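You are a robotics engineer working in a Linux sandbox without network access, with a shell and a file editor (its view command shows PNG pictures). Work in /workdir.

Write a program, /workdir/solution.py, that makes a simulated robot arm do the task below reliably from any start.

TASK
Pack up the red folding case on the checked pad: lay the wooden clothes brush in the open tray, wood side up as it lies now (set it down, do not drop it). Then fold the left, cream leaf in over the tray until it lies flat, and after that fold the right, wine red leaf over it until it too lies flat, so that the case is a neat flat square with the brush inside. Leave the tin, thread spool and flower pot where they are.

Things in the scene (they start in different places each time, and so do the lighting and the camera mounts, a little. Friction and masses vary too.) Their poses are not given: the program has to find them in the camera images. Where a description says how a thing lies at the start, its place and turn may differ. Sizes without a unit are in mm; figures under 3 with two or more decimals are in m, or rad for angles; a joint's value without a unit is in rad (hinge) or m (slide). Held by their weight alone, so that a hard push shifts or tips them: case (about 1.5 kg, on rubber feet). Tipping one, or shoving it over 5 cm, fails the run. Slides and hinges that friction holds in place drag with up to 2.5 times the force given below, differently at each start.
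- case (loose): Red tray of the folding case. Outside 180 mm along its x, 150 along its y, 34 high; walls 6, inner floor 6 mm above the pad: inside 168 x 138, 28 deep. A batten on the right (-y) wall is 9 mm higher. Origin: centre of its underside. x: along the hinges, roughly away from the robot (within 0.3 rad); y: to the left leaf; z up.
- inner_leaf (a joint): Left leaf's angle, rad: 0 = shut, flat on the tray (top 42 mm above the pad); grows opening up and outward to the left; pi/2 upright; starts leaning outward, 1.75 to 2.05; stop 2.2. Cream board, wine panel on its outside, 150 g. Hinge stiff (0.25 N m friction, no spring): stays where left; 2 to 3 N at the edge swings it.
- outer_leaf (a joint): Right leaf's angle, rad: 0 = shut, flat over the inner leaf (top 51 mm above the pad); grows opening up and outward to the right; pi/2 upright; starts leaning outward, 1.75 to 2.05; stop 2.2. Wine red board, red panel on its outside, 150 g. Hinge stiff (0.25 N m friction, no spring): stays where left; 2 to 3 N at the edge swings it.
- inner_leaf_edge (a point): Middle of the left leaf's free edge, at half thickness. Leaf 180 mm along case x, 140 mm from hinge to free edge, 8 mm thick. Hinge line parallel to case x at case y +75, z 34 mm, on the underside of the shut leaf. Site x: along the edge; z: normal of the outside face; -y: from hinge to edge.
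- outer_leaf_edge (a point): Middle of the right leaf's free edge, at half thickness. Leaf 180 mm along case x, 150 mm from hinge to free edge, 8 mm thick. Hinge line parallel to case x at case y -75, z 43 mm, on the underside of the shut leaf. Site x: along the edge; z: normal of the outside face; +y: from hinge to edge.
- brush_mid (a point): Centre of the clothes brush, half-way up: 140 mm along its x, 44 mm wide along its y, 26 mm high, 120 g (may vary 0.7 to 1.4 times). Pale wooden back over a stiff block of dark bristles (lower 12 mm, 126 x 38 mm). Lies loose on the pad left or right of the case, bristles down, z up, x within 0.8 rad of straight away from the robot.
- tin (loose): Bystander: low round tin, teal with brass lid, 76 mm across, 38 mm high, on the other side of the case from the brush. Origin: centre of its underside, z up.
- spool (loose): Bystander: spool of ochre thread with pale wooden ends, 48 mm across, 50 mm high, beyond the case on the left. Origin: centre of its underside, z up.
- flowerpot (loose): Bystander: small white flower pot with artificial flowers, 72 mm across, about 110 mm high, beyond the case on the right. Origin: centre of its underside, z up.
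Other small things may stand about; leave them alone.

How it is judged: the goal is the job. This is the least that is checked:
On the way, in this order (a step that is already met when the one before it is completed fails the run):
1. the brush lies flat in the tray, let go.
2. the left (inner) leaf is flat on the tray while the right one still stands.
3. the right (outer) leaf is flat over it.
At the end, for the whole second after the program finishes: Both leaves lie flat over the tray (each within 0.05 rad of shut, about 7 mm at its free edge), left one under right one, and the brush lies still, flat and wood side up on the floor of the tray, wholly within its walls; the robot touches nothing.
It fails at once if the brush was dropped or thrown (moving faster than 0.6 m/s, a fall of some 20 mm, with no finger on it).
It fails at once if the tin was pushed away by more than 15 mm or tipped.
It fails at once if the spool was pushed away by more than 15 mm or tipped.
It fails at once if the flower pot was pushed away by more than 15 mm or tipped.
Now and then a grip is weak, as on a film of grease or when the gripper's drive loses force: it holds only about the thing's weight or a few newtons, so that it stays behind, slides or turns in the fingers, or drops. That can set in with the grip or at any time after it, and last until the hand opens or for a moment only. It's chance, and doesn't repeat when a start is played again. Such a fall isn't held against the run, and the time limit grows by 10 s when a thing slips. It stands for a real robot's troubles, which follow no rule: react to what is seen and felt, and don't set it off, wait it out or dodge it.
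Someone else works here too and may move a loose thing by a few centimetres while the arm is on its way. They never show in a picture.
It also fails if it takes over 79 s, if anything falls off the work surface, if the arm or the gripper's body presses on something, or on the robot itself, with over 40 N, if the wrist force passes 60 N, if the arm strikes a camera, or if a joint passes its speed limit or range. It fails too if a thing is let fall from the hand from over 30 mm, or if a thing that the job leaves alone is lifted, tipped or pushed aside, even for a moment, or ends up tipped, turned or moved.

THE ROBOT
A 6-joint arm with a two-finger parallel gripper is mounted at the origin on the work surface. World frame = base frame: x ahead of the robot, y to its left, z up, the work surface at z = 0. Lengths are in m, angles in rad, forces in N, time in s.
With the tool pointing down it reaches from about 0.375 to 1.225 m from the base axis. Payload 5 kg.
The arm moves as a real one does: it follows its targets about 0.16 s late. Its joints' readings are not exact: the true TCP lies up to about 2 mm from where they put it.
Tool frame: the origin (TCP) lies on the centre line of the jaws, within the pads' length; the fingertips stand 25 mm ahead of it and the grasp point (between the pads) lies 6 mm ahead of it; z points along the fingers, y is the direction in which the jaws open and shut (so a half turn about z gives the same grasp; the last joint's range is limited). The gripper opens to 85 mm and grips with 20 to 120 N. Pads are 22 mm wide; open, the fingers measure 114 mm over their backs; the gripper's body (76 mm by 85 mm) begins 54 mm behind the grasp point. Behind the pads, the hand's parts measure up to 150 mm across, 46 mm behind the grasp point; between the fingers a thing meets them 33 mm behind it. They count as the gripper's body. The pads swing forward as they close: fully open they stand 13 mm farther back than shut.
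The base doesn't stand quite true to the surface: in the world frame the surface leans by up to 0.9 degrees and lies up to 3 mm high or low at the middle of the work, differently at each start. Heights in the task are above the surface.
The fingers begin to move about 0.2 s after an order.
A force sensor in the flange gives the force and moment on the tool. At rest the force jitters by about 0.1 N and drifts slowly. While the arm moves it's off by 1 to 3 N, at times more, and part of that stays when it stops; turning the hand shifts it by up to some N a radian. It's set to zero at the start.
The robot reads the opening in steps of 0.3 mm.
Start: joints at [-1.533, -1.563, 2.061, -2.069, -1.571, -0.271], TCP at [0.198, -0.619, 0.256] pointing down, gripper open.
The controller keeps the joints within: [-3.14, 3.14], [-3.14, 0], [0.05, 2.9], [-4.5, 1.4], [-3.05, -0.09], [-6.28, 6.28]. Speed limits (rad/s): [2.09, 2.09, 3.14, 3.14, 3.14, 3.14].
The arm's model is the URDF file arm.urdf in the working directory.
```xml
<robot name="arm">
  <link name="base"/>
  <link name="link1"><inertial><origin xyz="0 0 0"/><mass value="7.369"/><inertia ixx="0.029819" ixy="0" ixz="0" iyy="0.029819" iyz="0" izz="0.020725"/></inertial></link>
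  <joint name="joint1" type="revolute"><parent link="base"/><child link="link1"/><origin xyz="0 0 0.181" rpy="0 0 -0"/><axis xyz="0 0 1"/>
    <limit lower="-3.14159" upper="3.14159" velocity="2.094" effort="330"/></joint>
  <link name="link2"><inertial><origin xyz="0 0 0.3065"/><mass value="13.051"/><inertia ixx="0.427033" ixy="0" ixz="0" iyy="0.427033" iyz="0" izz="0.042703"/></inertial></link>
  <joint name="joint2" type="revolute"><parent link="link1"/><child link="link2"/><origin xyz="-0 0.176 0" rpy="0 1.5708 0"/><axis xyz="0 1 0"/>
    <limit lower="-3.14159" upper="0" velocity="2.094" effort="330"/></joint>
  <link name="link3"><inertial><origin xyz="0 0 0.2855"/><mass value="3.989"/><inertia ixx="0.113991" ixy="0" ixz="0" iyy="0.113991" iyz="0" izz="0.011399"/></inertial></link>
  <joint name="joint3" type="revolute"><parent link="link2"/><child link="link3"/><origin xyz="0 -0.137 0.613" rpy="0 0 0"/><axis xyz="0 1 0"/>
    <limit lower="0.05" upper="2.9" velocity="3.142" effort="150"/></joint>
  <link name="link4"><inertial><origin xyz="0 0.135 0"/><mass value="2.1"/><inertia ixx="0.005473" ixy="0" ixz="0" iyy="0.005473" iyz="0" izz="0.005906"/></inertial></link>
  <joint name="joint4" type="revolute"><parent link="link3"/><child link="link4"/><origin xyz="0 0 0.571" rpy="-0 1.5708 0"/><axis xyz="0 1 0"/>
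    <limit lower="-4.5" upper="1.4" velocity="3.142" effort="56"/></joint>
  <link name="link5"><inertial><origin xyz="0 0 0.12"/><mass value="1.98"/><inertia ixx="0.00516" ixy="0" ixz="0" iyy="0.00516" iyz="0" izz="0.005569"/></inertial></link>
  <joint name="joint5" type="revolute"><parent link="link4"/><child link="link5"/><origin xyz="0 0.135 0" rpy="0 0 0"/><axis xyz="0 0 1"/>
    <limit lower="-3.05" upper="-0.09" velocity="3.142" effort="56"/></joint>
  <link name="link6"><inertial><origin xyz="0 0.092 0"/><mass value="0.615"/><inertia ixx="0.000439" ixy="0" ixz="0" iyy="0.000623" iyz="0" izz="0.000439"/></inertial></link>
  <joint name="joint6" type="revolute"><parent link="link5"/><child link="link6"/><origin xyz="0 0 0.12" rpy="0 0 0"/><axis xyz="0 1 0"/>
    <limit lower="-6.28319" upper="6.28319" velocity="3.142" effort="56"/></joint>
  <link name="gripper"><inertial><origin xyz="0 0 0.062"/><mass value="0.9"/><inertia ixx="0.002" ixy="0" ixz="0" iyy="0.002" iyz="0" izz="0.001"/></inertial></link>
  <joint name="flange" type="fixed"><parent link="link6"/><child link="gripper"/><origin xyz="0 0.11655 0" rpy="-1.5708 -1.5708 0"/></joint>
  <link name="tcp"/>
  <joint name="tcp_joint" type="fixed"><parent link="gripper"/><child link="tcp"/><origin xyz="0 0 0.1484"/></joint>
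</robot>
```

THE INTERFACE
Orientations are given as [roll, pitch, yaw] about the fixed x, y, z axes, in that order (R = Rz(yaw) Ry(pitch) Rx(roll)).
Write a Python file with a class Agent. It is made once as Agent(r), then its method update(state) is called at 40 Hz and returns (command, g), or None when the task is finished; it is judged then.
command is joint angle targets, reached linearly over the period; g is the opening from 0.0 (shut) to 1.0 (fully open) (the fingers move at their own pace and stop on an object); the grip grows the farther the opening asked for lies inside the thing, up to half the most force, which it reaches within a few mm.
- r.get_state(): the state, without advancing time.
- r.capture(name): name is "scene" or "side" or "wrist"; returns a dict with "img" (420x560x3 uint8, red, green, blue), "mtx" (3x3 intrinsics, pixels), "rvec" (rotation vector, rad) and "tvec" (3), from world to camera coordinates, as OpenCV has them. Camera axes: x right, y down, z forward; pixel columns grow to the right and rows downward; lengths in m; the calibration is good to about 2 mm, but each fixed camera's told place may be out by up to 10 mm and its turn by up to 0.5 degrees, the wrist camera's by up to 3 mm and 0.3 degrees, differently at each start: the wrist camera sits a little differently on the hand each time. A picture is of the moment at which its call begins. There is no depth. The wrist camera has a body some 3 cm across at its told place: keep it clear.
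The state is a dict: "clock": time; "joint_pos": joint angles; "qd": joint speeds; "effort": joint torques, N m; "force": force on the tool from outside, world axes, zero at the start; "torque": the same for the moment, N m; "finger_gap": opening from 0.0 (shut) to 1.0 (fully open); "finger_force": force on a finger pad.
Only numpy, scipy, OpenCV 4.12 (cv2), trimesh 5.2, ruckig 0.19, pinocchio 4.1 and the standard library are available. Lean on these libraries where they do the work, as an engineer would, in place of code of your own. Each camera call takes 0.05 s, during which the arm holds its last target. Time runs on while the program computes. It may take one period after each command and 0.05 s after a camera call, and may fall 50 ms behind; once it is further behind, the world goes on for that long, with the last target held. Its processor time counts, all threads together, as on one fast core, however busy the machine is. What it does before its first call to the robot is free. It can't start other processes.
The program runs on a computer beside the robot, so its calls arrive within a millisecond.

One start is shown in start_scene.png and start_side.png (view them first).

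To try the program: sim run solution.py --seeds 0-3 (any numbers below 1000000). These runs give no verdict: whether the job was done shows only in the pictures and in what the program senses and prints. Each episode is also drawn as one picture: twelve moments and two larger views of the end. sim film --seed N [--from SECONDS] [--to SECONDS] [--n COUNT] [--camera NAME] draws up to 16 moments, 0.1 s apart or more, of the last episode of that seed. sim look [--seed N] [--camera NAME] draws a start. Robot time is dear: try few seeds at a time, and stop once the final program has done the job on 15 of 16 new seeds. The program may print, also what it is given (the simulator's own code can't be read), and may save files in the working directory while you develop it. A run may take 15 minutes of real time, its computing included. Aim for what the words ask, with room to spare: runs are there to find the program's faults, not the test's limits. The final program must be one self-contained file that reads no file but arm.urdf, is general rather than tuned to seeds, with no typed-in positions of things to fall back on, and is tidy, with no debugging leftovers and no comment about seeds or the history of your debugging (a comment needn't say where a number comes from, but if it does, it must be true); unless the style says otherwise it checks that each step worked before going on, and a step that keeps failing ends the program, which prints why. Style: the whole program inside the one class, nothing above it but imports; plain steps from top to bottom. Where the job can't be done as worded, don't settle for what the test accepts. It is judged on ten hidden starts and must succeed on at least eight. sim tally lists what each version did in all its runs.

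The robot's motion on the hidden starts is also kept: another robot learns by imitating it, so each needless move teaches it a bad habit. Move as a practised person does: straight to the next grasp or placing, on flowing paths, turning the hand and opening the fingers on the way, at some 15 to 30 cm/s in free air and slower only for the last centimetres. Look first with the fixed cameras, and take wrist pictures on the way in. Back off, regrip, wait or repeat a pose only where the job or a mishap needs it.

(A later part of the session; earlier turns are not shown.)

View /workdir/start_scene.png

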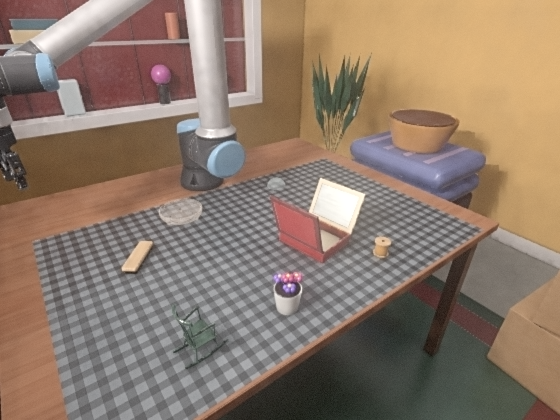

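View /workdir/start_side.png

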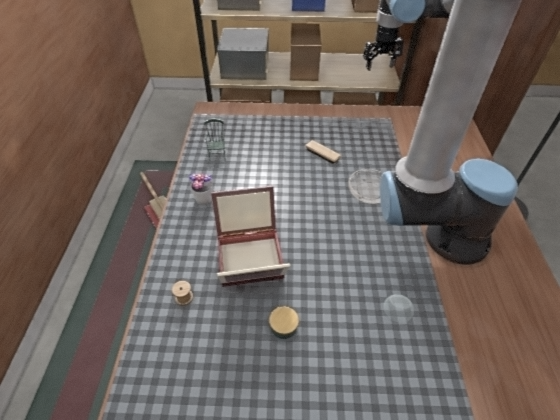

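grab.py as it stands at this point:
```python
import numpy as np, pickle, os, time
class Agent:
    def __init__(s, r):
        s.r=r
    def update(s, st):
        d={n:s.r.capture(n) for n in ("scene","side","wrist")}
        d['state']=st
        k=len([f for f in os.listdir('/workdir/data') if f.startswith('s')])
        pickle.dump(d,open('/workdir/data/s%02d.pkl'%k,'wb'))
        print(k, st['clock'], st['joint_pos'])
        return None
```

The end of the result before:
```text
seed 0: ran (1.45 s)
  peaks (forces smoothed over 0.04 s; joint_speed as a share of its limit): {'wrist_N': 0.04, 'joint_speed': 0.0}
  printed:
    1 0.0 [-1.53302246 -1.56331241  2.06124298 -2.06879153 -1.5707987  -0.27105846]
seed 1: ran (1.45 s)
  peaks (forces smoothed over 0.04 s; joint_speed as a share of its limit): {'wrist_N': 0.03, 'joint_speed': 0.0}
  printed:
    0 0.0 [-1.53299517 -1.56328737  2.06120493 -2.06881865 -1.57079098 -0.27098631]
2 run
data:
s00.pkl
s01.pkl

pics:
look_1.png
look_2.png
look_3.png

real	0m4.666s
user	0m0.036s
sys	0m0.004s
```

```bash
cd /workdir; mv data/s01.pkl data/a00.pkl; mv data/s00.pkl data/a01.pkl; cat > grab.py <<'E'
import numpy as np, pickle, os, time, zlib
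class Agent:
    def __init__(s, r):
        s.r=r
    def update(s, st):
        d={n:s.r.capture(n) for n in ("scene","side","wrist")}
        d['state']=st
        k='%08x'%zlib.crc32(d['side']['img'].tobytes())
        pickle.dump(d,open('/workdir/data/t%s.pkl'%k,'wb'))
        print('KEY',k)
        return None
E
sim run grab.py --seeds 2-15 > log.txt; python - <<'E'
import re,os
t=open('log.txt').read()
for s,k in re.findall(r'seed (\d+):.*?KEY (\w+)',t,re.S): os.rename(f'data/t{k}.pkl',f'data/a{int(s):02d}.pkl')
import pickle,numpy as np,cv2
np.set_printoptions(precision=4,suppress=True)
D=[pickle.load(open(f'data/a{i:02d}.pkl','rb')) for i in range(16)]
for n in ('scene','side','wrist'):
    print(n,D[0][n]['mtx'])
    for d in D[:5]:
        R=cv2.Rodrigues(np.array(d[n]['rvec']))[0]; print(-R.T@np.array(d[n]['tvec']), R[2], R[0], d[n]['mtx'][0][0])
print(D[0]['state'])
for n in ('scene','side'):
    ims=[d[n]['img'][90:400,60:480,::-1] for d in D]
    cv2.imwrite(f'm_{n}.png',np.vstack([np.hstack(ims[i*4:i*4+4]) for i in range(4)]))
E
```

```text
scene [[341.9564   0.     283.4817]
 [  0.     341.9564 209.5757]
 [  0.       0.       1.    ]]
[ 1.3097 -0.5461  0.6833] [-0.684   0.5211 -0.5105] [0.6011 0.7991 0.0105] 341.95640883626686
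[ 1.3219 -0.5601  0.6344] [-0.6915  0.5412 -0.4785] [0.6156 0.7881 0.0018] 341.95640883626686
[ 1.3257 -0.5379  0.663 ] [-0.695   0.5073 -0.5095] [ 0.5936  0.8047 -0.0085] 341.95640883626686
[ 1.318  -0.5485  0.6752] [-0.6821  0.5102 -0.524 ] [0.5959 0.803  0.0062] 341.95640883626686
[ 1.3311 -0.5199  0.6697] [-0.71    0.5076 -0.4881] [ 0.59    0.8072 -0.0189] 341.95640883626686
side [[393.1307   0.     276.1204]
 [  0.     393.1307 209.422 ]
 [  0.       0.       1.    ]]
[0.5453 0.7754 0.9668] [ 0.0351 -0.6772 -0.735 ] [-0.9973 -0.0707  0.0175] 393.13066825211035
[0.5568 0.7981 0.9722] [ 0.023  -0.6809 -0.732 ] [-0.9994 -0.0333 -0.0005] 393.13066825211035
[0.5395 0.7933 1.0026] [ 0.0564 -0.6694 -0.7407] [-0.9968 -0.0796 -0.0039] 393.13066825211035
[0.5102 0.807  0.9605] [ 0.0522 -0.7045 -0.7078] [-0.9979 -0.0647 -0.0093] 393.13066825211035
[0.5689 0.7714 0.9884] [-0.004  -0.6744 -0.7384] [-0.9998 -0.0119  0.0162] 393.13066825211035
wrist [[350.9335   0.     280.0851]
 [  0.     350.9335 212.2203]
 [  0.       0.       1.    ]]
[ 0.2007 -0.687   0.3743] [-0.0794  0.2472 -0.9657] [-0.9524 -0.3048  0.0003] 350.9335109532232
[ 0.2007 -0.687   0.3743] [-0.0794  0.2472 -0.9657] [-0.9524 -0.3048  0.0003] 350.9335109532232
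[ 0.2007 -0.687   0.3743] [-0.0794  0.2472 -0.9657] [-0.9524 -0.3048  0.0003] 350.9335109532232
[ 0.2007 -0.687   0.3743] [-0.0794  0.2472 -0.9657] [-0.9524 -0.3048  0.0003] 350.9335109532232
[ 0.2007 -0.687   0.3743] [-0.0794  0.2472 -0.9657] [-0.9524 -0.3048  0.0003] 350.9335109532232
{'clock': 0.0, 'joint_pos': array([-1.533 , -1.5633,  2.0612, -2.0688, -1.5708, -0.2711]), 'qd': array([ 0.0017, -0.0011, -0.0032, -0.0018, -0.0031,  0.0001]), 'effort': array([ -0.2599, -41.6007, -41.589 ,  -4.1313,   0.0137,   0.0017]), 'force': array([0., 0., 0.]), 'torque': array([-0.0001, -0.0011,  0.0007]), 'finger_force': 0.0, 'finger_gap': 1.0007728337236534}
```

View /workdir/m_scene.png

View /workdir/m_side.png

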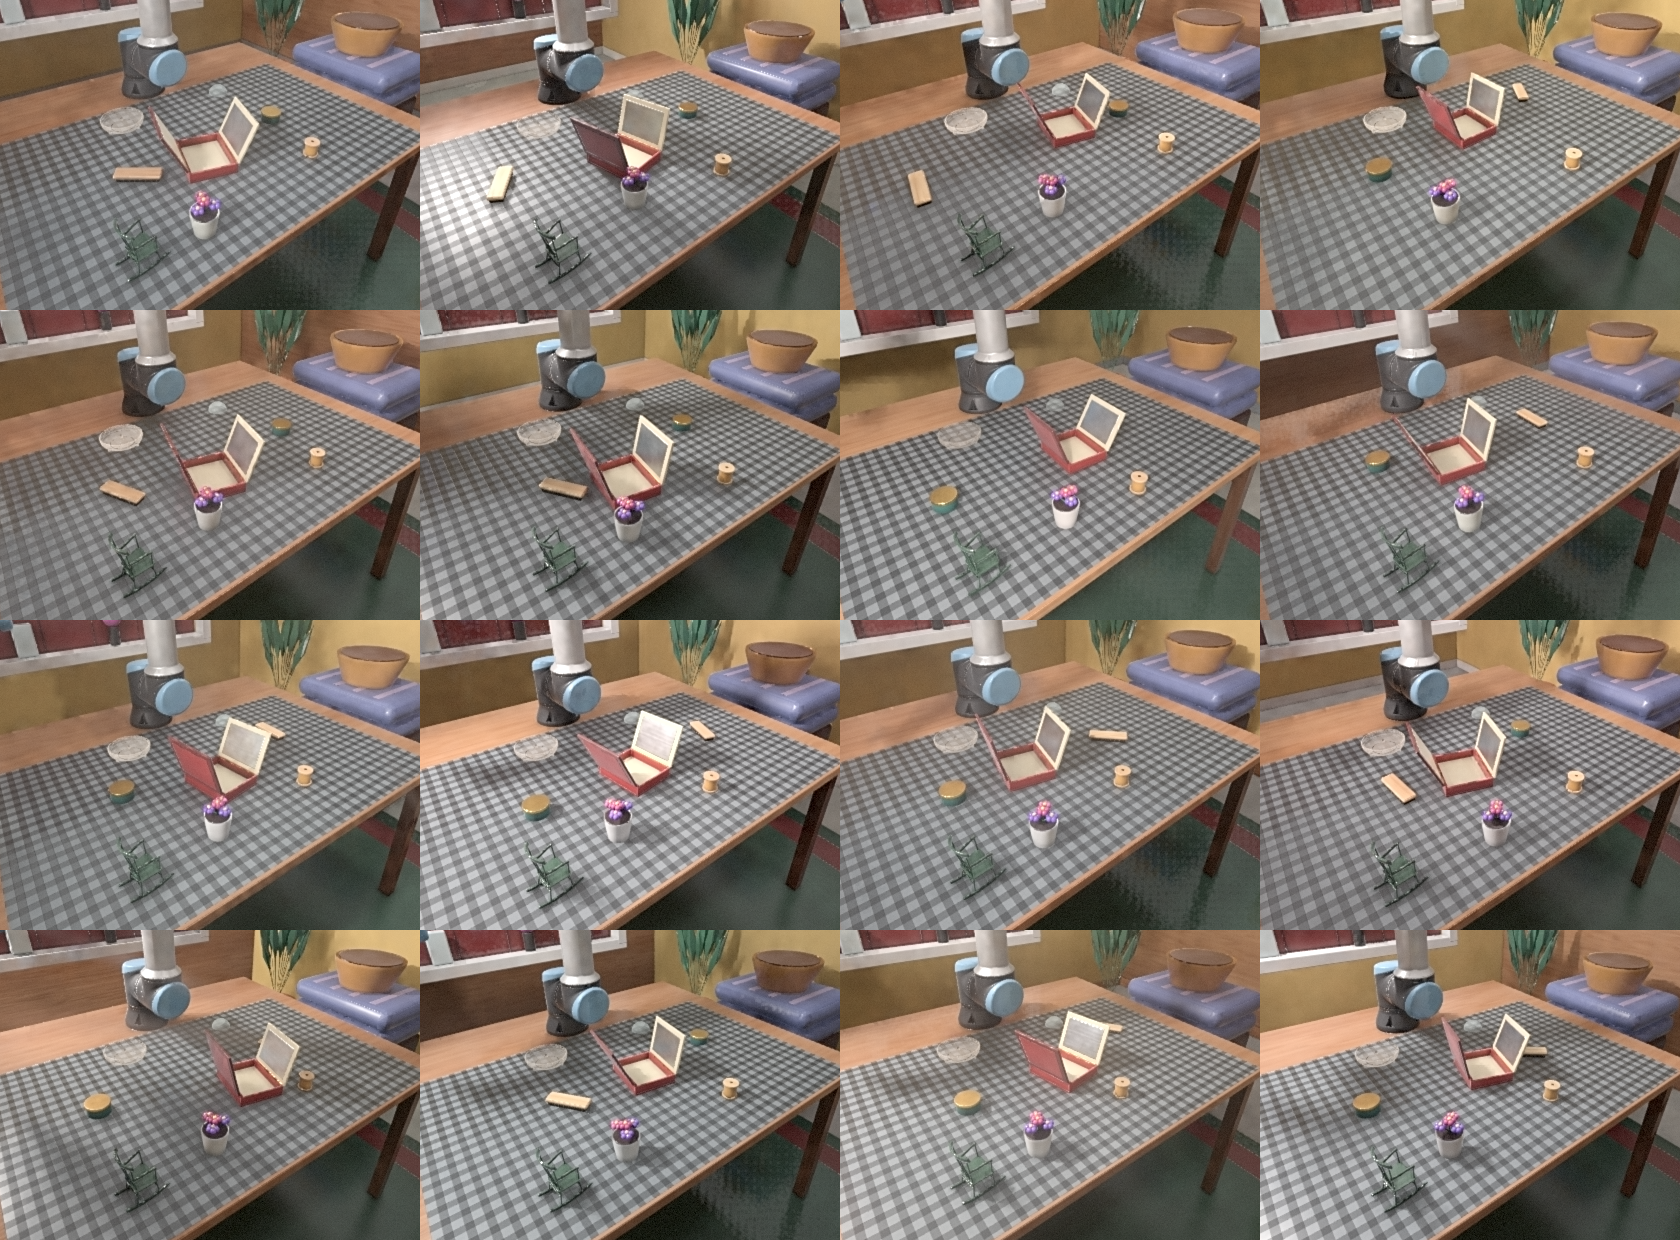

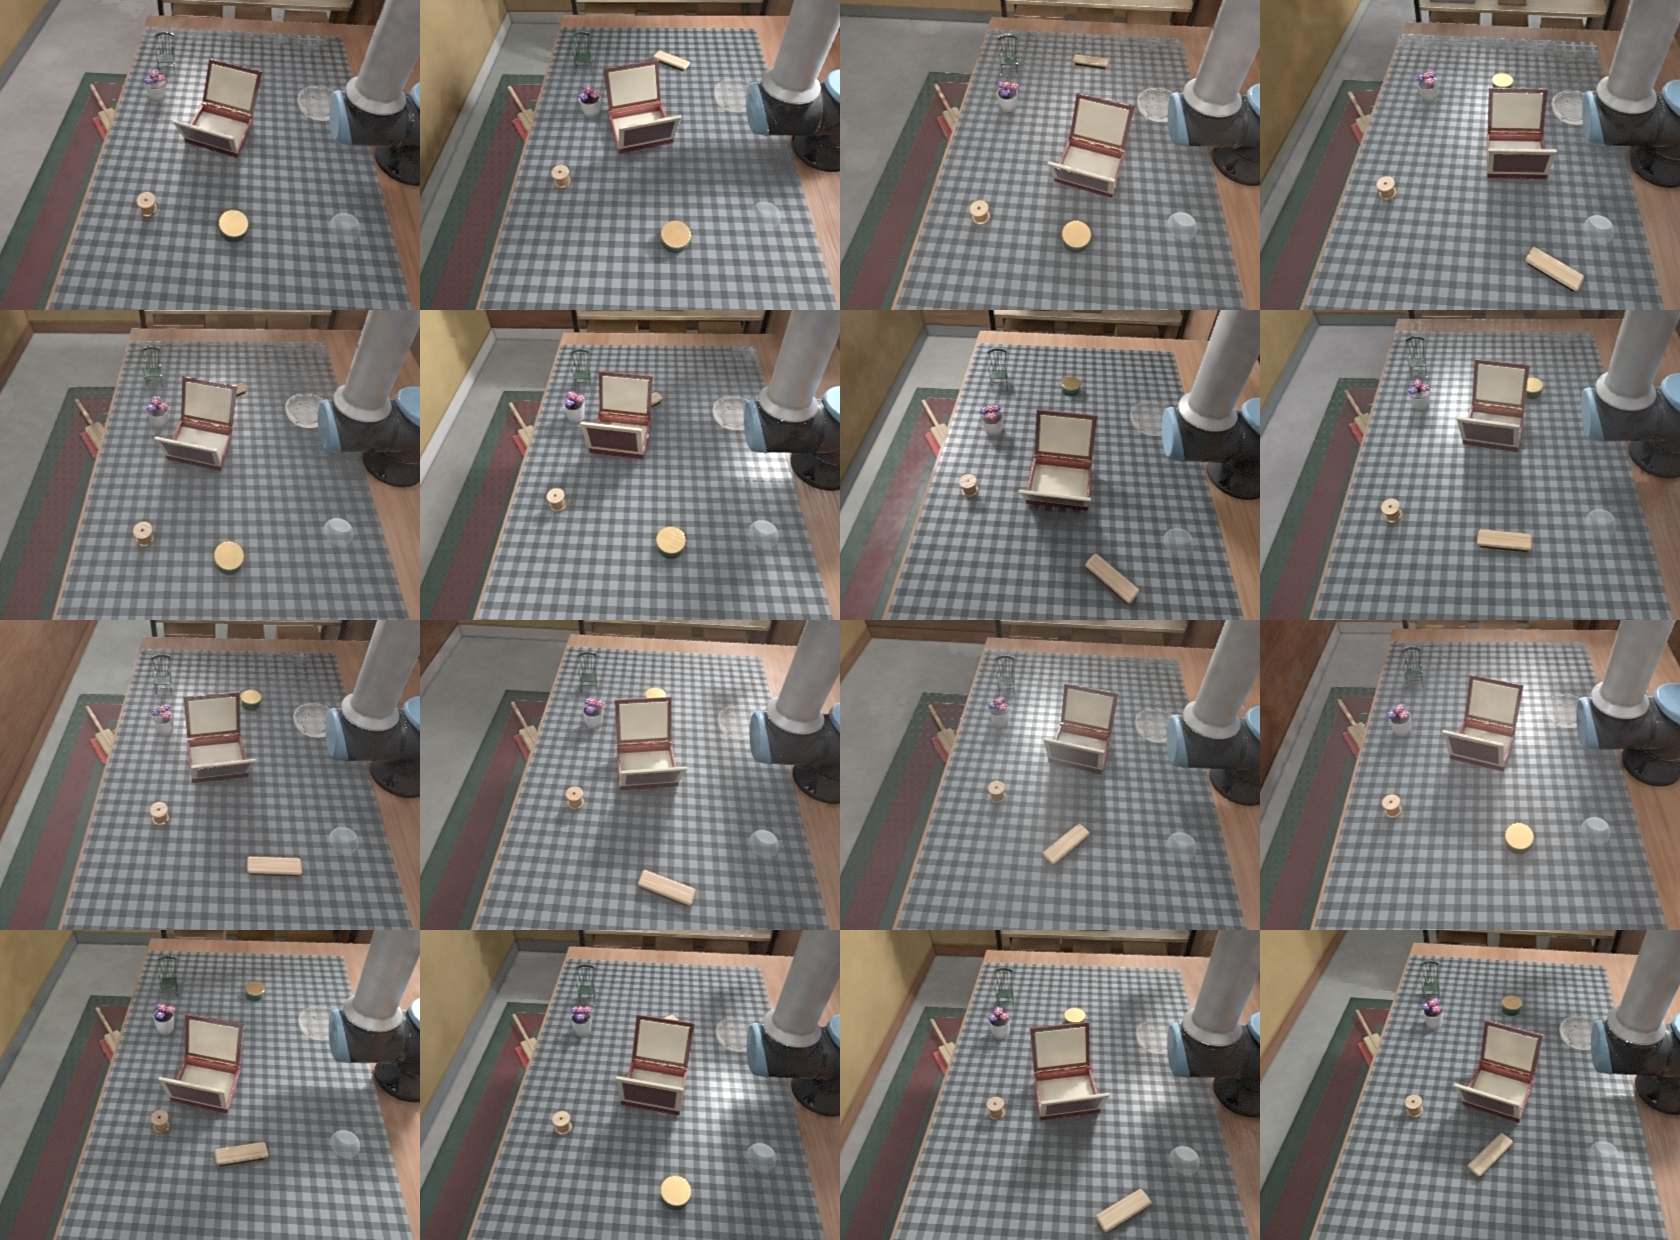

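```bash
cd /workdir; cat > zoom.py <<'E'
import pickle,numpy as np,cv2
D=[pickle.load(open(f'data/a{i:02d}.pkl','rb')) for i in range(16)]
rows=[]
for n in ('scene','side'):
    r=[]
    for i in (0,1,6):
        c=D[i][n]; p=cv2.projectPoints(np.array([[.65,0,.06]]),np.array(c['rvec']),np.array(c['tvec']),np.array(c['mtx']),None)[0].ravel().astype(int)
        r.append(cv2.resize(c['img'][p[1]-75:p[1]+75,p[0]-75:p[0]+75,::-1],None,fx=4,fy=4,interpolation=cv2.INTER_CUBIC))
    rows.append(np.hstack(r))
cv2.imwrite('z.png',np.vstack(rows))
E
python zoom.py
```

View /workdir/z.png

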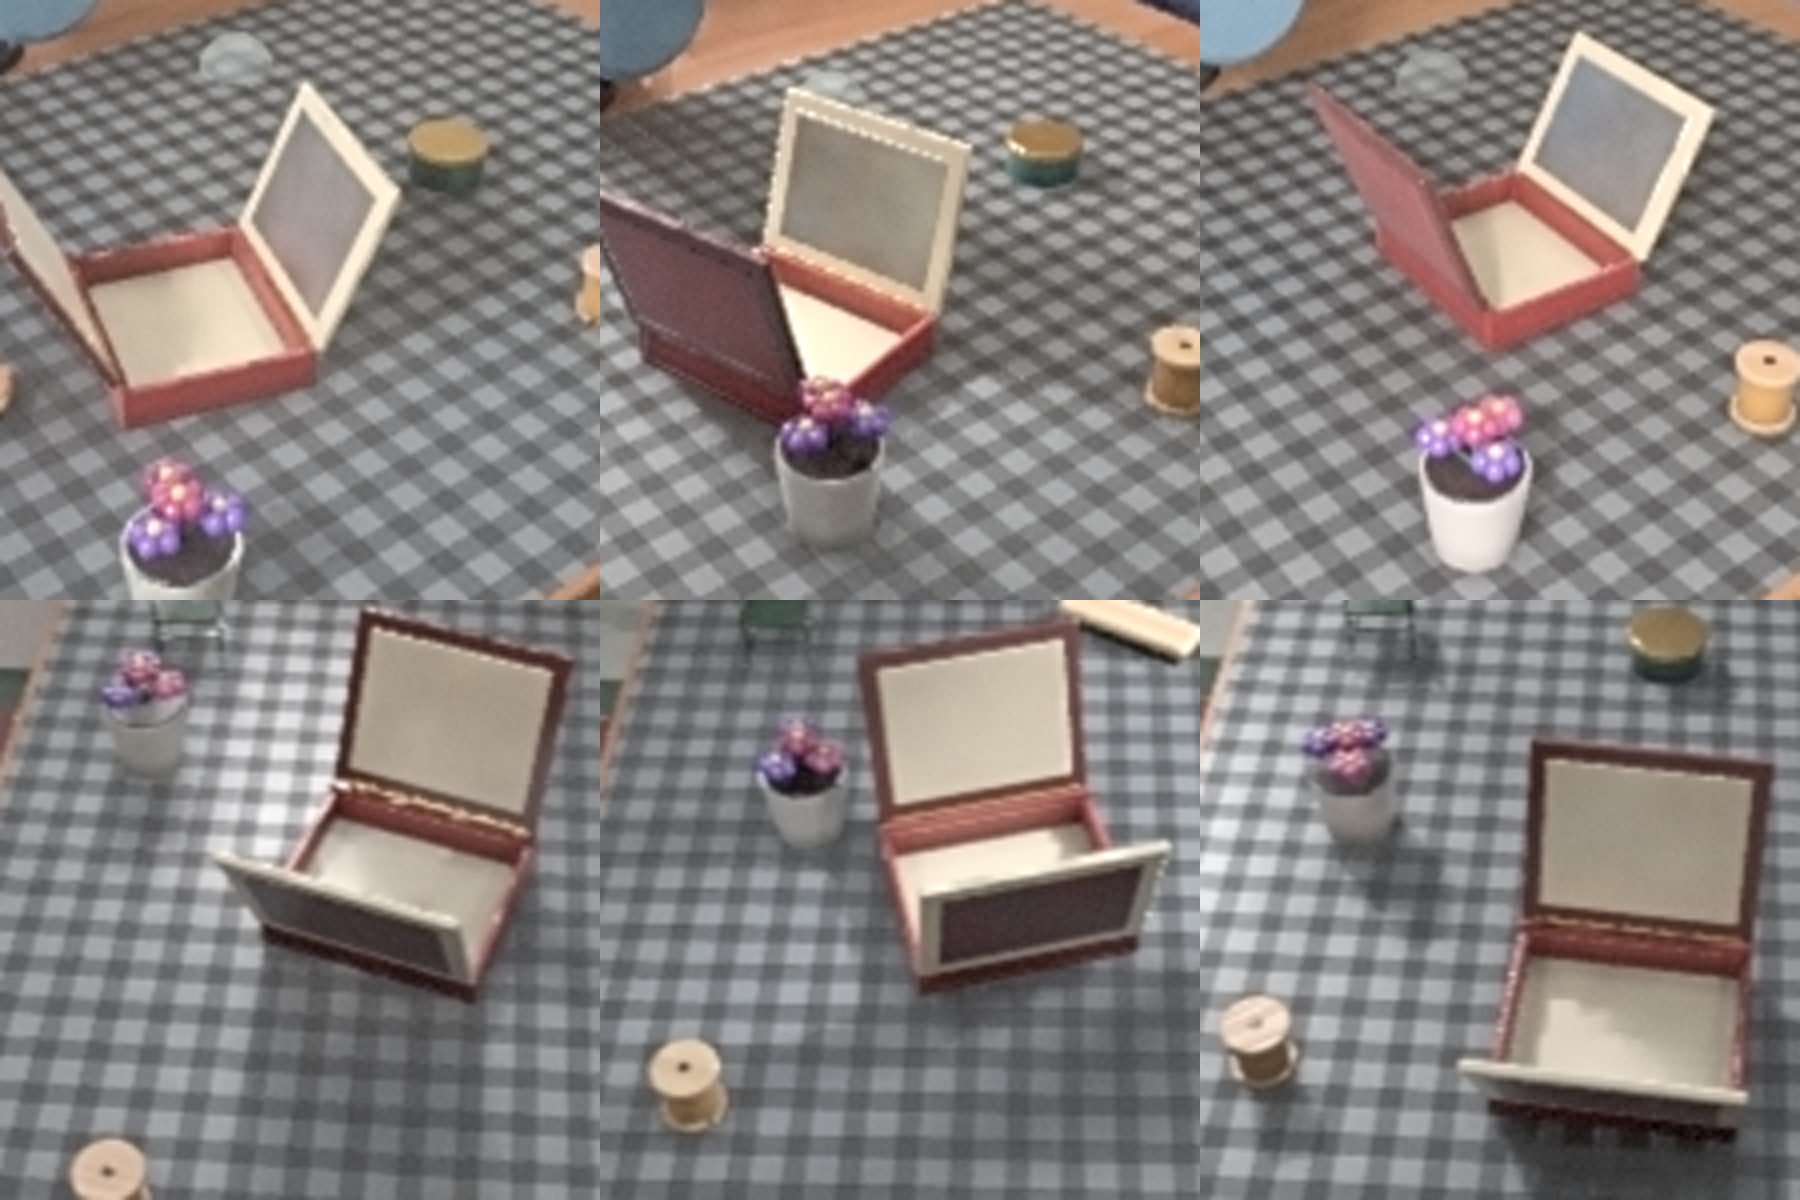

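```bash
cd /workdir; cat > chroma.py <<'E'
import pickle,numpy as np,cv2
D=[pickle.load(open(f'data/a{i:02d}.pkl','rb')) for i in range(16)]
rows=[]
for i,n in ((1,'scene'),(1,'side'),(10,'side'),(9,'scene')):
    im=D[i][n]['img'].astype(np.float32)
    L=np.log(im+12)
    a=L[...,0]-L[...,1]; b=L[...,1]-L[...,2]
    ma,mb=np.median(a[200:330,200:380]),np.median(b[200:330,200:380])
    g=lambda v:cv2.cvtColor(np.clip(v,0,255).astype(np.uint8),cv2.COLOR_GRAY2BGR)
    rows.append(np.hstack([D[i][n]['img'][...,::-1],g(60+(a-ma)*400),g(60+(b-mb)*600)])[100:400])
cv2.imwrite('z.png',np.vstack(rows))
for d in D:
  o=[]
  for n in ('scene','side'):
    L=np.log(d[n]['img'].astype(np.float32)+12);a=L[...,0]-L[...,1]; b=L[...,1]-L[...,2]
    o+=[np.median(a[200:330,200:380]),np.median(b[200:330,200:380])]
  print(np.round(o,3))
E
python chroma.py
```

View /workdir/z.png

```text
[ 0.007  0.    -0.009 -0.016]
[ 0.012  0.    -0.025 -0.022]
[ 0.016  0.008  0.    -0.006]
[ 0.008  0.02  -0.024 -0.016]
[ 0.03   0.017 -0.009 -0.013]
[ 0.017  0.015 -0.018 -0.017]
[ 0.014  0.    -0.013 -0.015]
[ 0.015  0.006 -0.028 -0.015]
[ 0.008  0.005 -0.008 -0.013]
[ 0.012 -0.006 -0.009 -0.009]
[ 0.012  0.006 -0.013 -0.007]
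[ 0.024 -0.006 -0.006 -0.009]
[ 0.01   0.009 -0.019 -0.009]
[-0.011  0.    -0.015 -0.012]
[ 0.025  0.016 -0.01  -0.007]
[ 0.007  0.    -0.023 -0.008]
```

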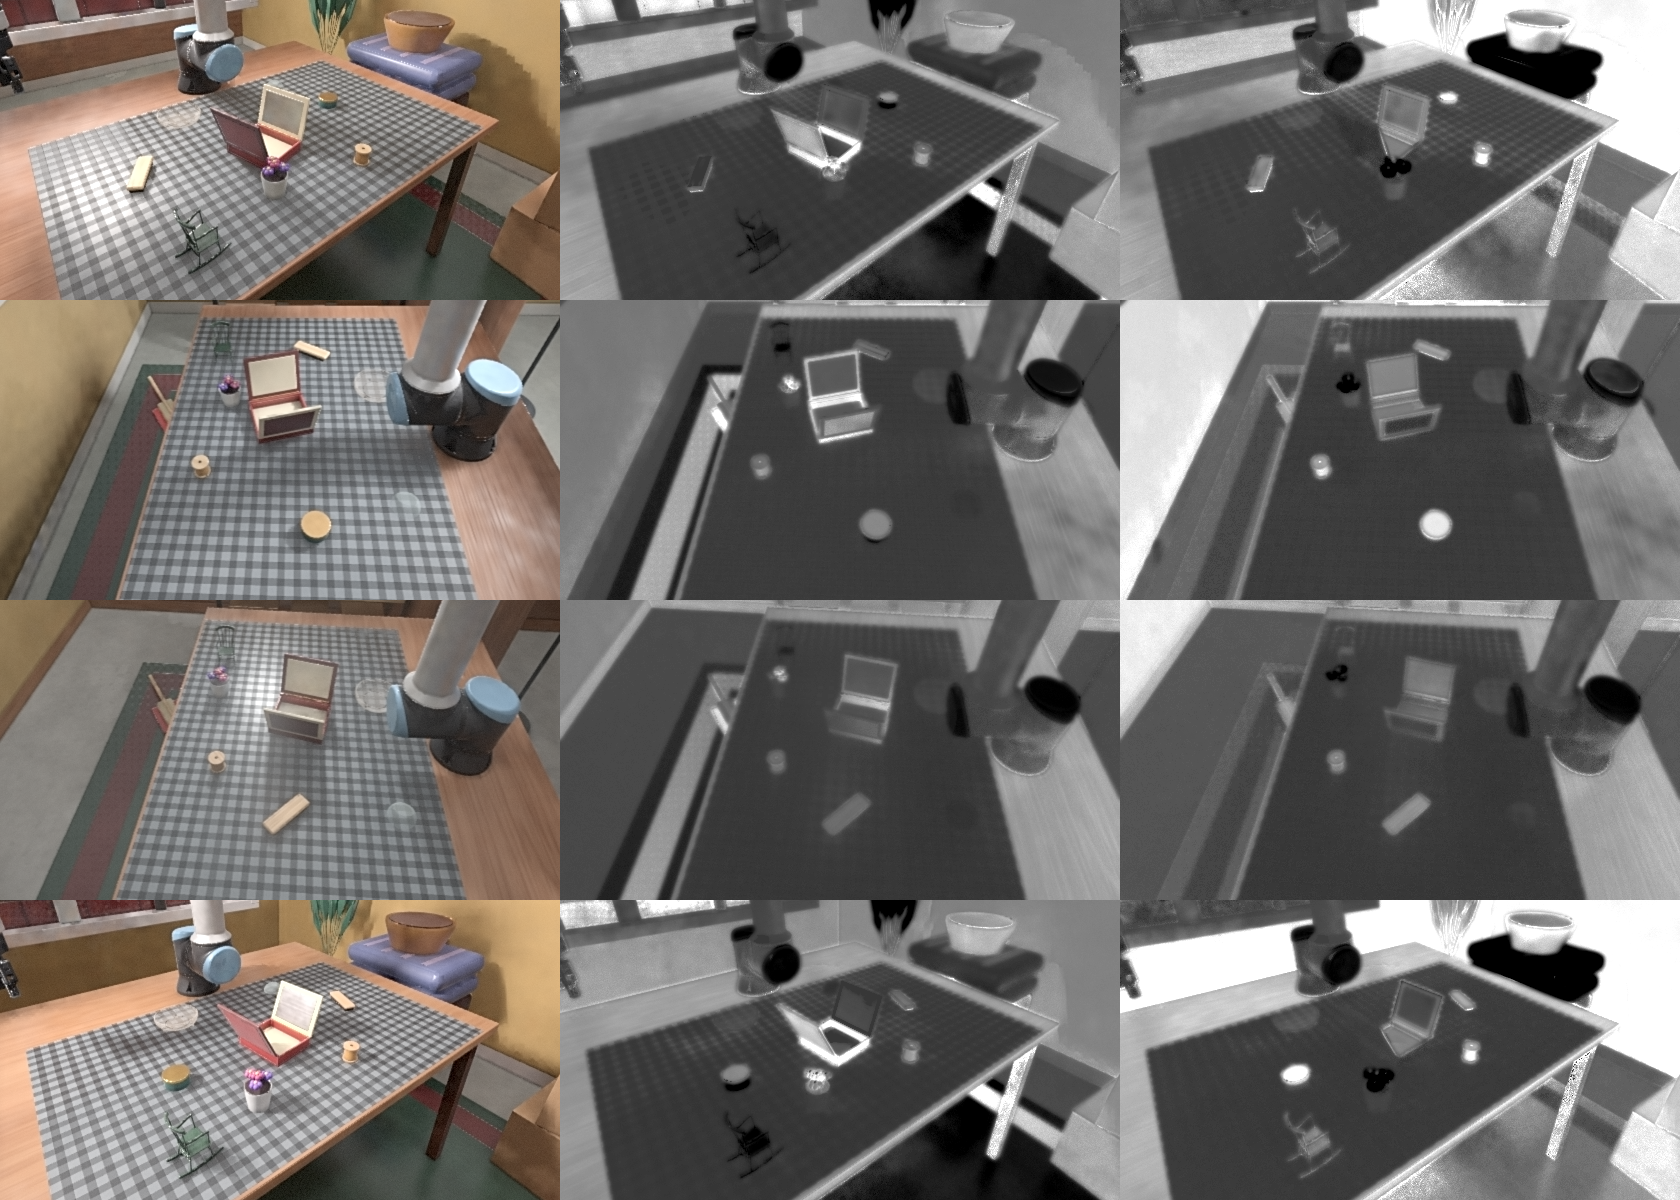

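```bash
cd /workdir; cat > vis.py <<'E'
import itertools
import cv2
import numpy as np
from types import SimpleNamespace
from scipy.spatial.transform import Rotation


class Vis:
    PAD, RED, CREAM, WOOD, ANY = range(5)
    TINT = np.array([[0, 0], [50, 3], [8, 18], [28, 30], [np.nan, np.nan]])

    @staticmethod
    def frame(xyz, roll=0., pitch=0., yaw=0.):
        T = np.eye(4)
        T[:3, :3] = Rotation.from_euler("xyz", [roll, pitch, yaw]).as_matrix()
        T[:3, 3] = xyz
        return T

    def view(self, shot):
        rgb = shot["img"].astype(np.float32)
        tint = cv2.transform(rgb, np.float32([[1, -1, 0], [0, 1, -1]]))
        R = cv2.Rodrigues(np.asarray(shot["rvec"], float))[0]
        t = np.ravel(shot["tvec"])
        P = shot["mtx"] @ np.c_[R, t]
        return SimpleNamespace(rgb=rgb, tint=tint, P=P, eye=-R.T @ t, rays=np.linalg.inv(P[:, :3]), f=shot["mtx"][0][0])

    @staticmethod
    def project(view, pts):
        h = pts @ view.P[:, :3].T + view.P[:, 3]
        return h[..., :2] / np.maximum(h[..., 2:], 1e-3)

    def case_boxes(self, p):
        T = self.frame(p[:3], yaw=p[3])
        L = T @ self.frame([0, .075, .034], roll=-p[4])
        R = T @ self.frame([0, -.075, .043], roll=p[5])
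        return [(T, (-90, -75, 0), (-84, 75, 34), self.RED), (T, (84, -75, 0), (90, 75, 34), self.RED),
                (T, (-90, 69, 0), (90, 75, 34), self.RED), (T, (-90, -75, 0), (90, -69, 43), self.RED),
                (T, (-84, -69, 0), (84, 69, 6), self.CREAM),
                (L, (-90, -140, 0), (90, 0, 8), self.CREAM), (L, (-78, -128, 8), (78, -12, 8.3), self.RED),
                (L, (-76, -126, -.3), (76, -14, 0), self.ANY),
                (R, (-90, 0, 0), (90, 150, 8), self.RED), (R, (-78, 12, -.3), (78, 138, 0), self.CREAM)]

    def brush_boxes(self, p):
        T = self.frame(p[:3], yaw=p[3])
        return [(T, (-70, -22, 12), (70, 22, 26), self.WOOD), (T, (-63, -19, 0), (63, 19, 12), self.PAD)]

    def cast(self, view, uv, boxes):
        """Depth and material of the first box behind each pixel."""
        T = np.array([b[0] for b in boxes])
        lo, hi = (np.array([b[k] for b in boxes])[:, :, None] / 1000 for k in (1, 2))
        back = T[:, :3, :3].transpose(0, 2, 1)
        eye = back @ (view.eye - T[:, :3, 3])[:, :, None]
        ray = back @ (view.rays @ np.c_[uv, np.ones(len(uv))].T) + 1e-12
        a, b = (lo - eye) / ray, (hi - eye) / ray
        near, far = np.minimum(a, b).max(1), np.maximum(a, b).min(1)
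        near[(near > far) | (far < 0)] = np.inf
        depth = near.min(0)
        return depth, np.where(np.isfinite(depth), np.array([b[3] for b in boxes])[near.argmin(0)], self.PAD)

    def outline(self, view, model, pose, others=()):
        boxes = model(pose)
        pts, along, owner = [], [], []
        for k, (_, lo, hi, _) in enumerate(boxes):
            for axis in range(3):
                n = int((hi[axis] - lo[axis]) / 12)
                if n == 0: continue
                span = [(lo[i], hi[i]) if hi[i] - lo[i] > 1 else (lo[i],) for i in range(3)]
                span[axis] = np.linspace(lo[axis], hi[axis], 2 * n + 1)[1::2]
                new = list(itertools.product(*span))
                pts += new; along += [axis] * len(new); owner += [k] * len(new)
        pts = np.c_[np.array(pts) / 1000, np.ones(len(pts))]
        along, owner = np.array(along), np.array(owner)
        place = lambda boxes, pts, owner: np.einsum("nij,nj->ni", np.array([b[0] for b in boxes])[owner, :3], pts)
        world = place(boxes, pts, owner)
        uv = self.project(view, world)
        tangent = self.project(view, place(boxes, pts + 1e-3 * np.eye(4)[along], owner)) - uv
        normal = tangent[:, ::-1] * [1, -1] / (np.linalg.norm(tangent, axis=1)[:, None] + 1e-9)
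        scene = boxes + list(others)
        d, m = self.cast(view, np.r_[uv + normal, uv - normal, uv], scene)
        d, m = d.reshape(3, -1), m.reshape(3, -1)
        step = self.TINT[m[0]] - self.TINT[m[1]]
        size = np.linalg.norm(step, axis=1)
        depth = world @ view.P[2, :3] + view.P[2, 3]
        ok = (size > 0) & (depth < d[2] + .002) & (depth > .03) & np.all((uv > 6) & (uv < [554, 414]), axis=1)
        uv, pts, owner = uv[ok], pts[ok], owner[ok]
        J = np.stack([(self.project(view, place(model(pose + 1e-4 * e), pts, owner)) - uv) / 1e-4 for e in np.eye(len(pose))], -1)
        return uv, normal[ok], step[ok] / size[ok, None], J

    @staticmethod
    def sample(img, uv):
        return cv2.remap(img, uv.astype(np.float32), None, cv2.INTER_LINEAR, borderMode=cv2.BORDER_REPLICATE)

    def search(self, view, model, pose, shifts, blur, others=()):
        uv, normal, colour, J = self.outline(view, model, pose, others)
        px = blur * view.f / np.linalg.norm(pose[:3] - view.eye)
        soft = cv2.blur(view.tint, (2 * int(px / 2) + 1,) * 2)
        at = uv[:, None] + (J @ shifts.T).transpose(0, 2, 1)
        jump = self.sample(soft, at + px * normal[:, None]) - self.sample(soft, at - px * normal[:, None])
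        score = np.clip((jump @ colour[:, :, None].astype(np.float32))[..., 0] / 15, -1, 1).mean(0)
        return score.max(), pose + shifts[score.argmax()]

    def refine(self, view, model, pose, sigma, others=(), reaches=(.012, .006, .003)):
        prior = pose.copy()
        for reach in reaches:
            uv, normal, colour, J = self.outline(view, model, pose, others)
            n = max(3, int(reach * view.f / np.linalg.norm(pose[:3] - view.eye)))
            s = np.arange(-n - 3, n + 4)
            line = (self.sample(view.tint, uv[:, None] + s[:, None] * normal[:, None]) @ colour[:, :, None])[..., 0]
            slope = line[:, 4:] + line[:, 3:-1] - line[:, 1:-3] - line[:, :-4]
            k = slope[:, 1:-1].argmax(1) + 1
            a, b, c = (slope[np.arange(len(k)), k + i] for i in (-1, 0, 1))
            off = k - n - 1 + np.clip((c - a) / np.maximum(2 * (2 * b - a - c), 1e-6), -1, 1)
            strong = np.clip(b / 16, 0, 1) ** 2 * (b >= np.maximum(a, c))
            A = np.einsum("ni,nij->nj", normal, J)
            step = np.zeros(len(pose))
            for scale in np.geomspace(n, 1, 6):
                w = strong / (1 + ((off - A @ step) / scale) ** 2) ** 2 / 4
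                H = A.T @ (w[:, None] * A) + np.diag(sigma ** -2.)
                step = np.linalg.solve(H, A.T @ (w * off) + (prior - pose) / sigma ** 2)
            pose = pose + step
        good = (strong > .2) & (abs(off - A @ step) < 1.5)
        self.dbg = (uv + (A @ step)[:, None] * normal, good)
        return pose, good.mean(), good.sum()

    def top_view(self, view, img, centre, half, cell):
        g = np.arange(-half, half, cell)
        pts = centre + np.stack([*np.meshgrid(g, g), np.zeros((len(g), len(g)))], -1)
        return pts, cv2.remap(img, self.project(view, pts).astype(np.float32), None, cv2.INTER_LINEAR)

    def grid(self, *axes):
        return np.stack(np.meshgrid(*axes), -1).reshape(-1, len(axes))

    def find_case(self, view):
        red = np.clip(view.tint[..., 0] - 1.5 * abs(view.tint[..., 1]) - 8, 0, 20)
        pts, top = self.top_view(view, red, np.array([.65, 0, .05]), .35, .007)
        top = cv2.GaussianBlur(top, (0, 0), 10, borderType=cv2.BORDER_CONSTANT)
        x, y, _ = pts.reshape(-1, 3)[top.argmax()]
        span = np.arange(-.09, .091, .01)
        _, pose = max((self.search(view, self.case_boxes, np.array([x, y, 0, np.arctan2(y, x) * 0 + yaw, 1.9, 1.9]), self.grid(span, span, 0, [-.07, 0, .07], 0, 0), .01) for yaw in (-.4, -.2, 0, .2, .4)), key=lambda c: c[0])
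        a = np.linspace(-.2, .2, 9); s = [-.006, 0, .006]
        _, pose = self.search(view, self.case_boxes, pose, self.grid(s, s, 0, 0, a, a), .006)
        return self.refine(view, self.case_boxes, pose, np.array([.03, .03, .001, .2, .2, .2]))

    def mask(self, view, boxes):
        m = np.zeros(view.tint.shape[:2], np.uint8)
        for T, lo, hi, _ in boxes:
            c = np.array(list(itertools.product(*zip(lo, hi)))) / 1000 @ T[:3, :3].T + T[:3, 3]
            cv2.fillConvexPoly(m, cv2.convexHull(self.project(view, c).astype(np.int32)), 1)
        return cv2.dilate(m, np.ones((7, 7), np.uint8))

    def find_brush(self, view, centre, half, others):
        a, b = view.tint[..., 0], view.tint[..., 1]
        warm = np.clip((a + b - 12) / 14, 0, 1) * (b > .3 * a) * (1 - self.mask(view, others))
        pts, top = self.top_view(view, warm.astype(np.float32), centre + [0, 0, .022], half, .005)
        g = np.arange(-20, 21) * 5
        x, y = np.meshgrid(g, g)
        best = (-1, None)
        for yaw in np.arange(-8, 8) * np.pi / 16:
            u, v = abs(x * np.cos(yaw) + y * np.sin(yaw)), abs(y * np.cos(yaw) - x * np.sin(yaw))
            inside = (u < 70) & (v < 22)
            ring = (u < 90) & (v < 45) & ~inside
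            score = cv2.filter2D(top, -1, np.float32(inside / inside.sum() - ring / ring.sum()), borderType=cv2.BORDER_CONSTANT)
            if score.max() > best[0]:
                best = score.max(), np.r_[pts.reshape(-1, 3)[score.argmax()][:2], centre[2], yaw]
        return best
E
cat > t1.py <<'E'
import pickle,numpy as np,cv2,time
from vis import Vis
cv2.setNumThreads(1)
np.set_printoptions(precision=3,suppress=True,linewidth=200)
V=Vis()
out={'scene':[],'side':[]}
for i in range(16):
    d=pickle.load(open(f'data/a{i:02d}.pkl','rb'))
    for n in out:
        t=time.time();v=V.view(d[n]); p,q,k=V.find_case(v); t1=time.time()
        im=cv2.resize(d[n]['img'][...,::-1],None,fx=2,fy=2)
        for (u,g) in zip(*V.dbg): cv2.circle(im,tuple(int(x) for x in u*2+.5),1,(0,255,0) if g else (255,0,0),-1)
        s,b=V.find_brush(v,np.array([.6,0,0]),.65,V.case_boxes(p)); t2=time.time()
        b2,qb,kb=V.refine(v,V.brush_boxes,b,np.array([.03,.03,.001,.2]),V.case_boxes(p))
        print(i,n,p,round(q,2),k,'|',round(s,2),b2,round(qb,2),kb,'t %.3f %.3f'%(t1-t,t2-t1))
        c=V.project(v,p[:3]+[0,0,.06]).astype(int)*2
        out[n].append(im[c[1]-110:c[1]+110,c[0]-110:c[0]+110])
ims=out['scene']+out['side']
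cv2.imwrite('z.png',np.vstack([np.hstack(ims[i*8:i*8+8]) for i in range(4)]))
E
OMP_NUM_THREADS=1 python t1.py
```

View /workdir/z.png

```text
0 scene [ 0.562 -0.05   0.    -0.292  2.04   2.076] 0.78 212 | 0.81 [ 0.746  0.247 -0.    -1.007] 0.76 32 t 0.166 0.105
0 side [ 1.016  0.072 -0.     0.028  2.077  1.956] 0.2 50 | 0.6 [ 0.231 -0.638  0.     0.013] 0.35 12 t 0.184 0.101
1 scene [ 0.578 -0.058 -0.     0.265  1.839  1.892] 0.89 155 | 0.78 [ 0.801  0.151 -0.    -0.955] 0.63 19 t 0.146 0.122
1 side [ 0.572 -0.057 -0.     0.285  1.838  1.841] 0.88 228 | 0.79 [ 0.861 -0.646  0.     0.02 ] 0.44 15 t 0.175 0.127
2 scene [ 0.477  0.084  0.    -0.22   1.946  1.991] 0.93 202 | 0.77 [ 0.779  0.272 -0.    -0.935] 0.76 32 t 0.131 0.126
2 side [ 0.497  0.088 -0.    -0.237  2.11   1.922] 0.77 206 | 0.72 [ 0.506 -0.417 -0.    -0.153] 1.0 34 t 0.163 0.129
3 scene [ 0.454  0.01  -0.     0.027  1.787  1.894] 0.84 164 | 0.77 [ 0.821  0.161 -0.    -0.963] 0.65 20 t 0.135 0.126
3 side [0.447 0.017 0.    0.034 1.794 1.85 ] 0.81 178 | 0.87 [ 0.355  0.37  -0.    -0.521] 0.75 33 t 0.176 0.129
4 scene [ 0.596 -0.046  0.    -0.217  1.983  1.872] 0.88 175 | 0.78 [ 0.742  0.276 -0.    -0.991] 0.71 30 t 0.134 0.125
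4 side [ 0.618 -0.053 -0.    -0.252  1.932  1.817] 0.73 180 | 0.77 [ 0.867 -0.642  0.     0.029] 0.44 15 t 0.173 0.126
5 scene [ 0.635 -0.1    0.    -0.134  1.783  1.873] 0.91 165 | 0.78 [ 0.805  0.16  -0.    -0.956] 0.73 22 t 0.125 0.124
5 side [ 0.639 -0.091 -0.    -0.131  1.746  1.88 ] 0.82 221 | 0.6 [ 0.089 -0.44   0.     1.551] 0.6 26 t 0.171 0.130
6 scene [ 0.546  0.086  0.    -0.076  2.104  1.954] 0.93 185 | 0.77 [ 0.811  0.126 -0.    -0.867] 0.5 22 t 0.134 0.125
6 side [ 0.89   0.075 -0.    -0.171  2.067  1.697] 0.1 24 | 0.87 [ 0.412  0.365 -0.    -0.697] 0.91 40 t 0.151 0.123
7 scene [ 0.505 -0.076  0.    -0.152  1.857  2.025] 0.88 200 | 0.8 [ 0.79   0.247 -0.    -0.963] 0.79 33 t 0.128 0.123
7 side [ 1.035 -0.079  0.     0.297  1.939  1.694] 0.11 28 | 0.85 [ 0.489  0.308 -0.    -0.073] 0.72 29 t 0.164 0.127
8 scene [ 0.603 -0.035 -0.     0.138  1.945  1.877] 0.83 151 | 0.82 [ 0.769  0.172 -0.    -0.838] 0.69 29 t 0.133 0.122
8 side [1.022 0.044 0.    0.058 1.926 2.186] 0.19 48 | 0.87 [ 0.42   0.319 -0.    -0.004] 0.86 38 t 0.158 0.122
9 scene [ 0.552  0.014 -0.     0.15   1.834  2.021] 0.76 140 | 0.8 [ 0.764  0.152 -0.    -0.84 ] 0.71 30 t 0.128 0.122
9 side [1.02  0.092 0.    0.017 1.737 2.081] 0.19 51 | 0.86 [ 0.492  0.405 -0.    -0.288] 0.72 29 t 0.157 0.125
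10 scene [ 0.512 -0.072  0.    -0.206  1.929  1.8  ] 0.96 198 | 0.8 [ 0.77   0.123 -0.    -0.823] 0.71 30 t 0.135 0.126
10 side [ 0.512 -0.071 -0.    -0.182  1.888  1.785] 0.65 179 | 0.91 [ 0.543  0.279 -0.     0.794] 0.95 38 t 0.174 0.124
11 scene [ 0.532 -0.065  0.    -0.205  1.835  1.955] 0.6 113 | 0.77 [ 0.799  0.17  -0.    -0.983] 0.64 28 t 0.139 0.127
11 side [ 0.551 -0.057 -0.    -0.283  1.785  2.038] 0.78 212 | 0.68 [ 1.225  0.385 -0.    -1.571] 0.0 0 t 0.172 0.124
12 scene [ 0.635  0.066 -0.    -0.214  1.842  1.789] 0.93 166 | 0.75 [ 0.759  0.204 -0.    -0.876] 0.69 29 t 0.118 0.114
12 side [ 0.63   0.076  0.    -0.201  1.858  1.83 ] 0.86 224 | 0.9 [ 0.512  0.302 -0.     0.224] 0.93 41 t 0.100 0.087
13 scene [ 0.522  0.041  0.    -0.136  1.788  2.027] 0.93 186 | 0.79 [ 0.774  0.204 -0.    -0.95 ] 0.69 29 t 0.086 0.090
13 side [ 1.019 -0.056 -0.     0.275  1.81   1.802] 0.13 34 | 0.78 [ 0.861 -0.647  0.     0.022] 0.44 15 t 0.105 0.086
14 scene [ 0.543  0.057 -0.     0.209  2.008  1.921] 0.74 132 | 0.77 [ 0.753  0.128 -0.    -0.808] 0.71 30 t 0.087 0.086
14 side [ 1.033 -0.059 -0.     0.293  1.81   1.717] 0.15 40 | 0.91 [ 0.401  0.394 -0.     0.591] 0.87 26 t 0.111 0.087
15 scene [ 0.524  0.067  0.    -0.278  1.946  1.818] 0.88 184 | 0.8 [ 0.761  0.161 -0.    -0.938] 0.67 20 t 0.088 0.088
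15 side [ 1.019  0.059 -0.     0.027  2.086  1.913] 0.19 46 | 0.86 [ 0.529  0.284 -0.     0.901] 0.95 38 t 0.102 0.085
```

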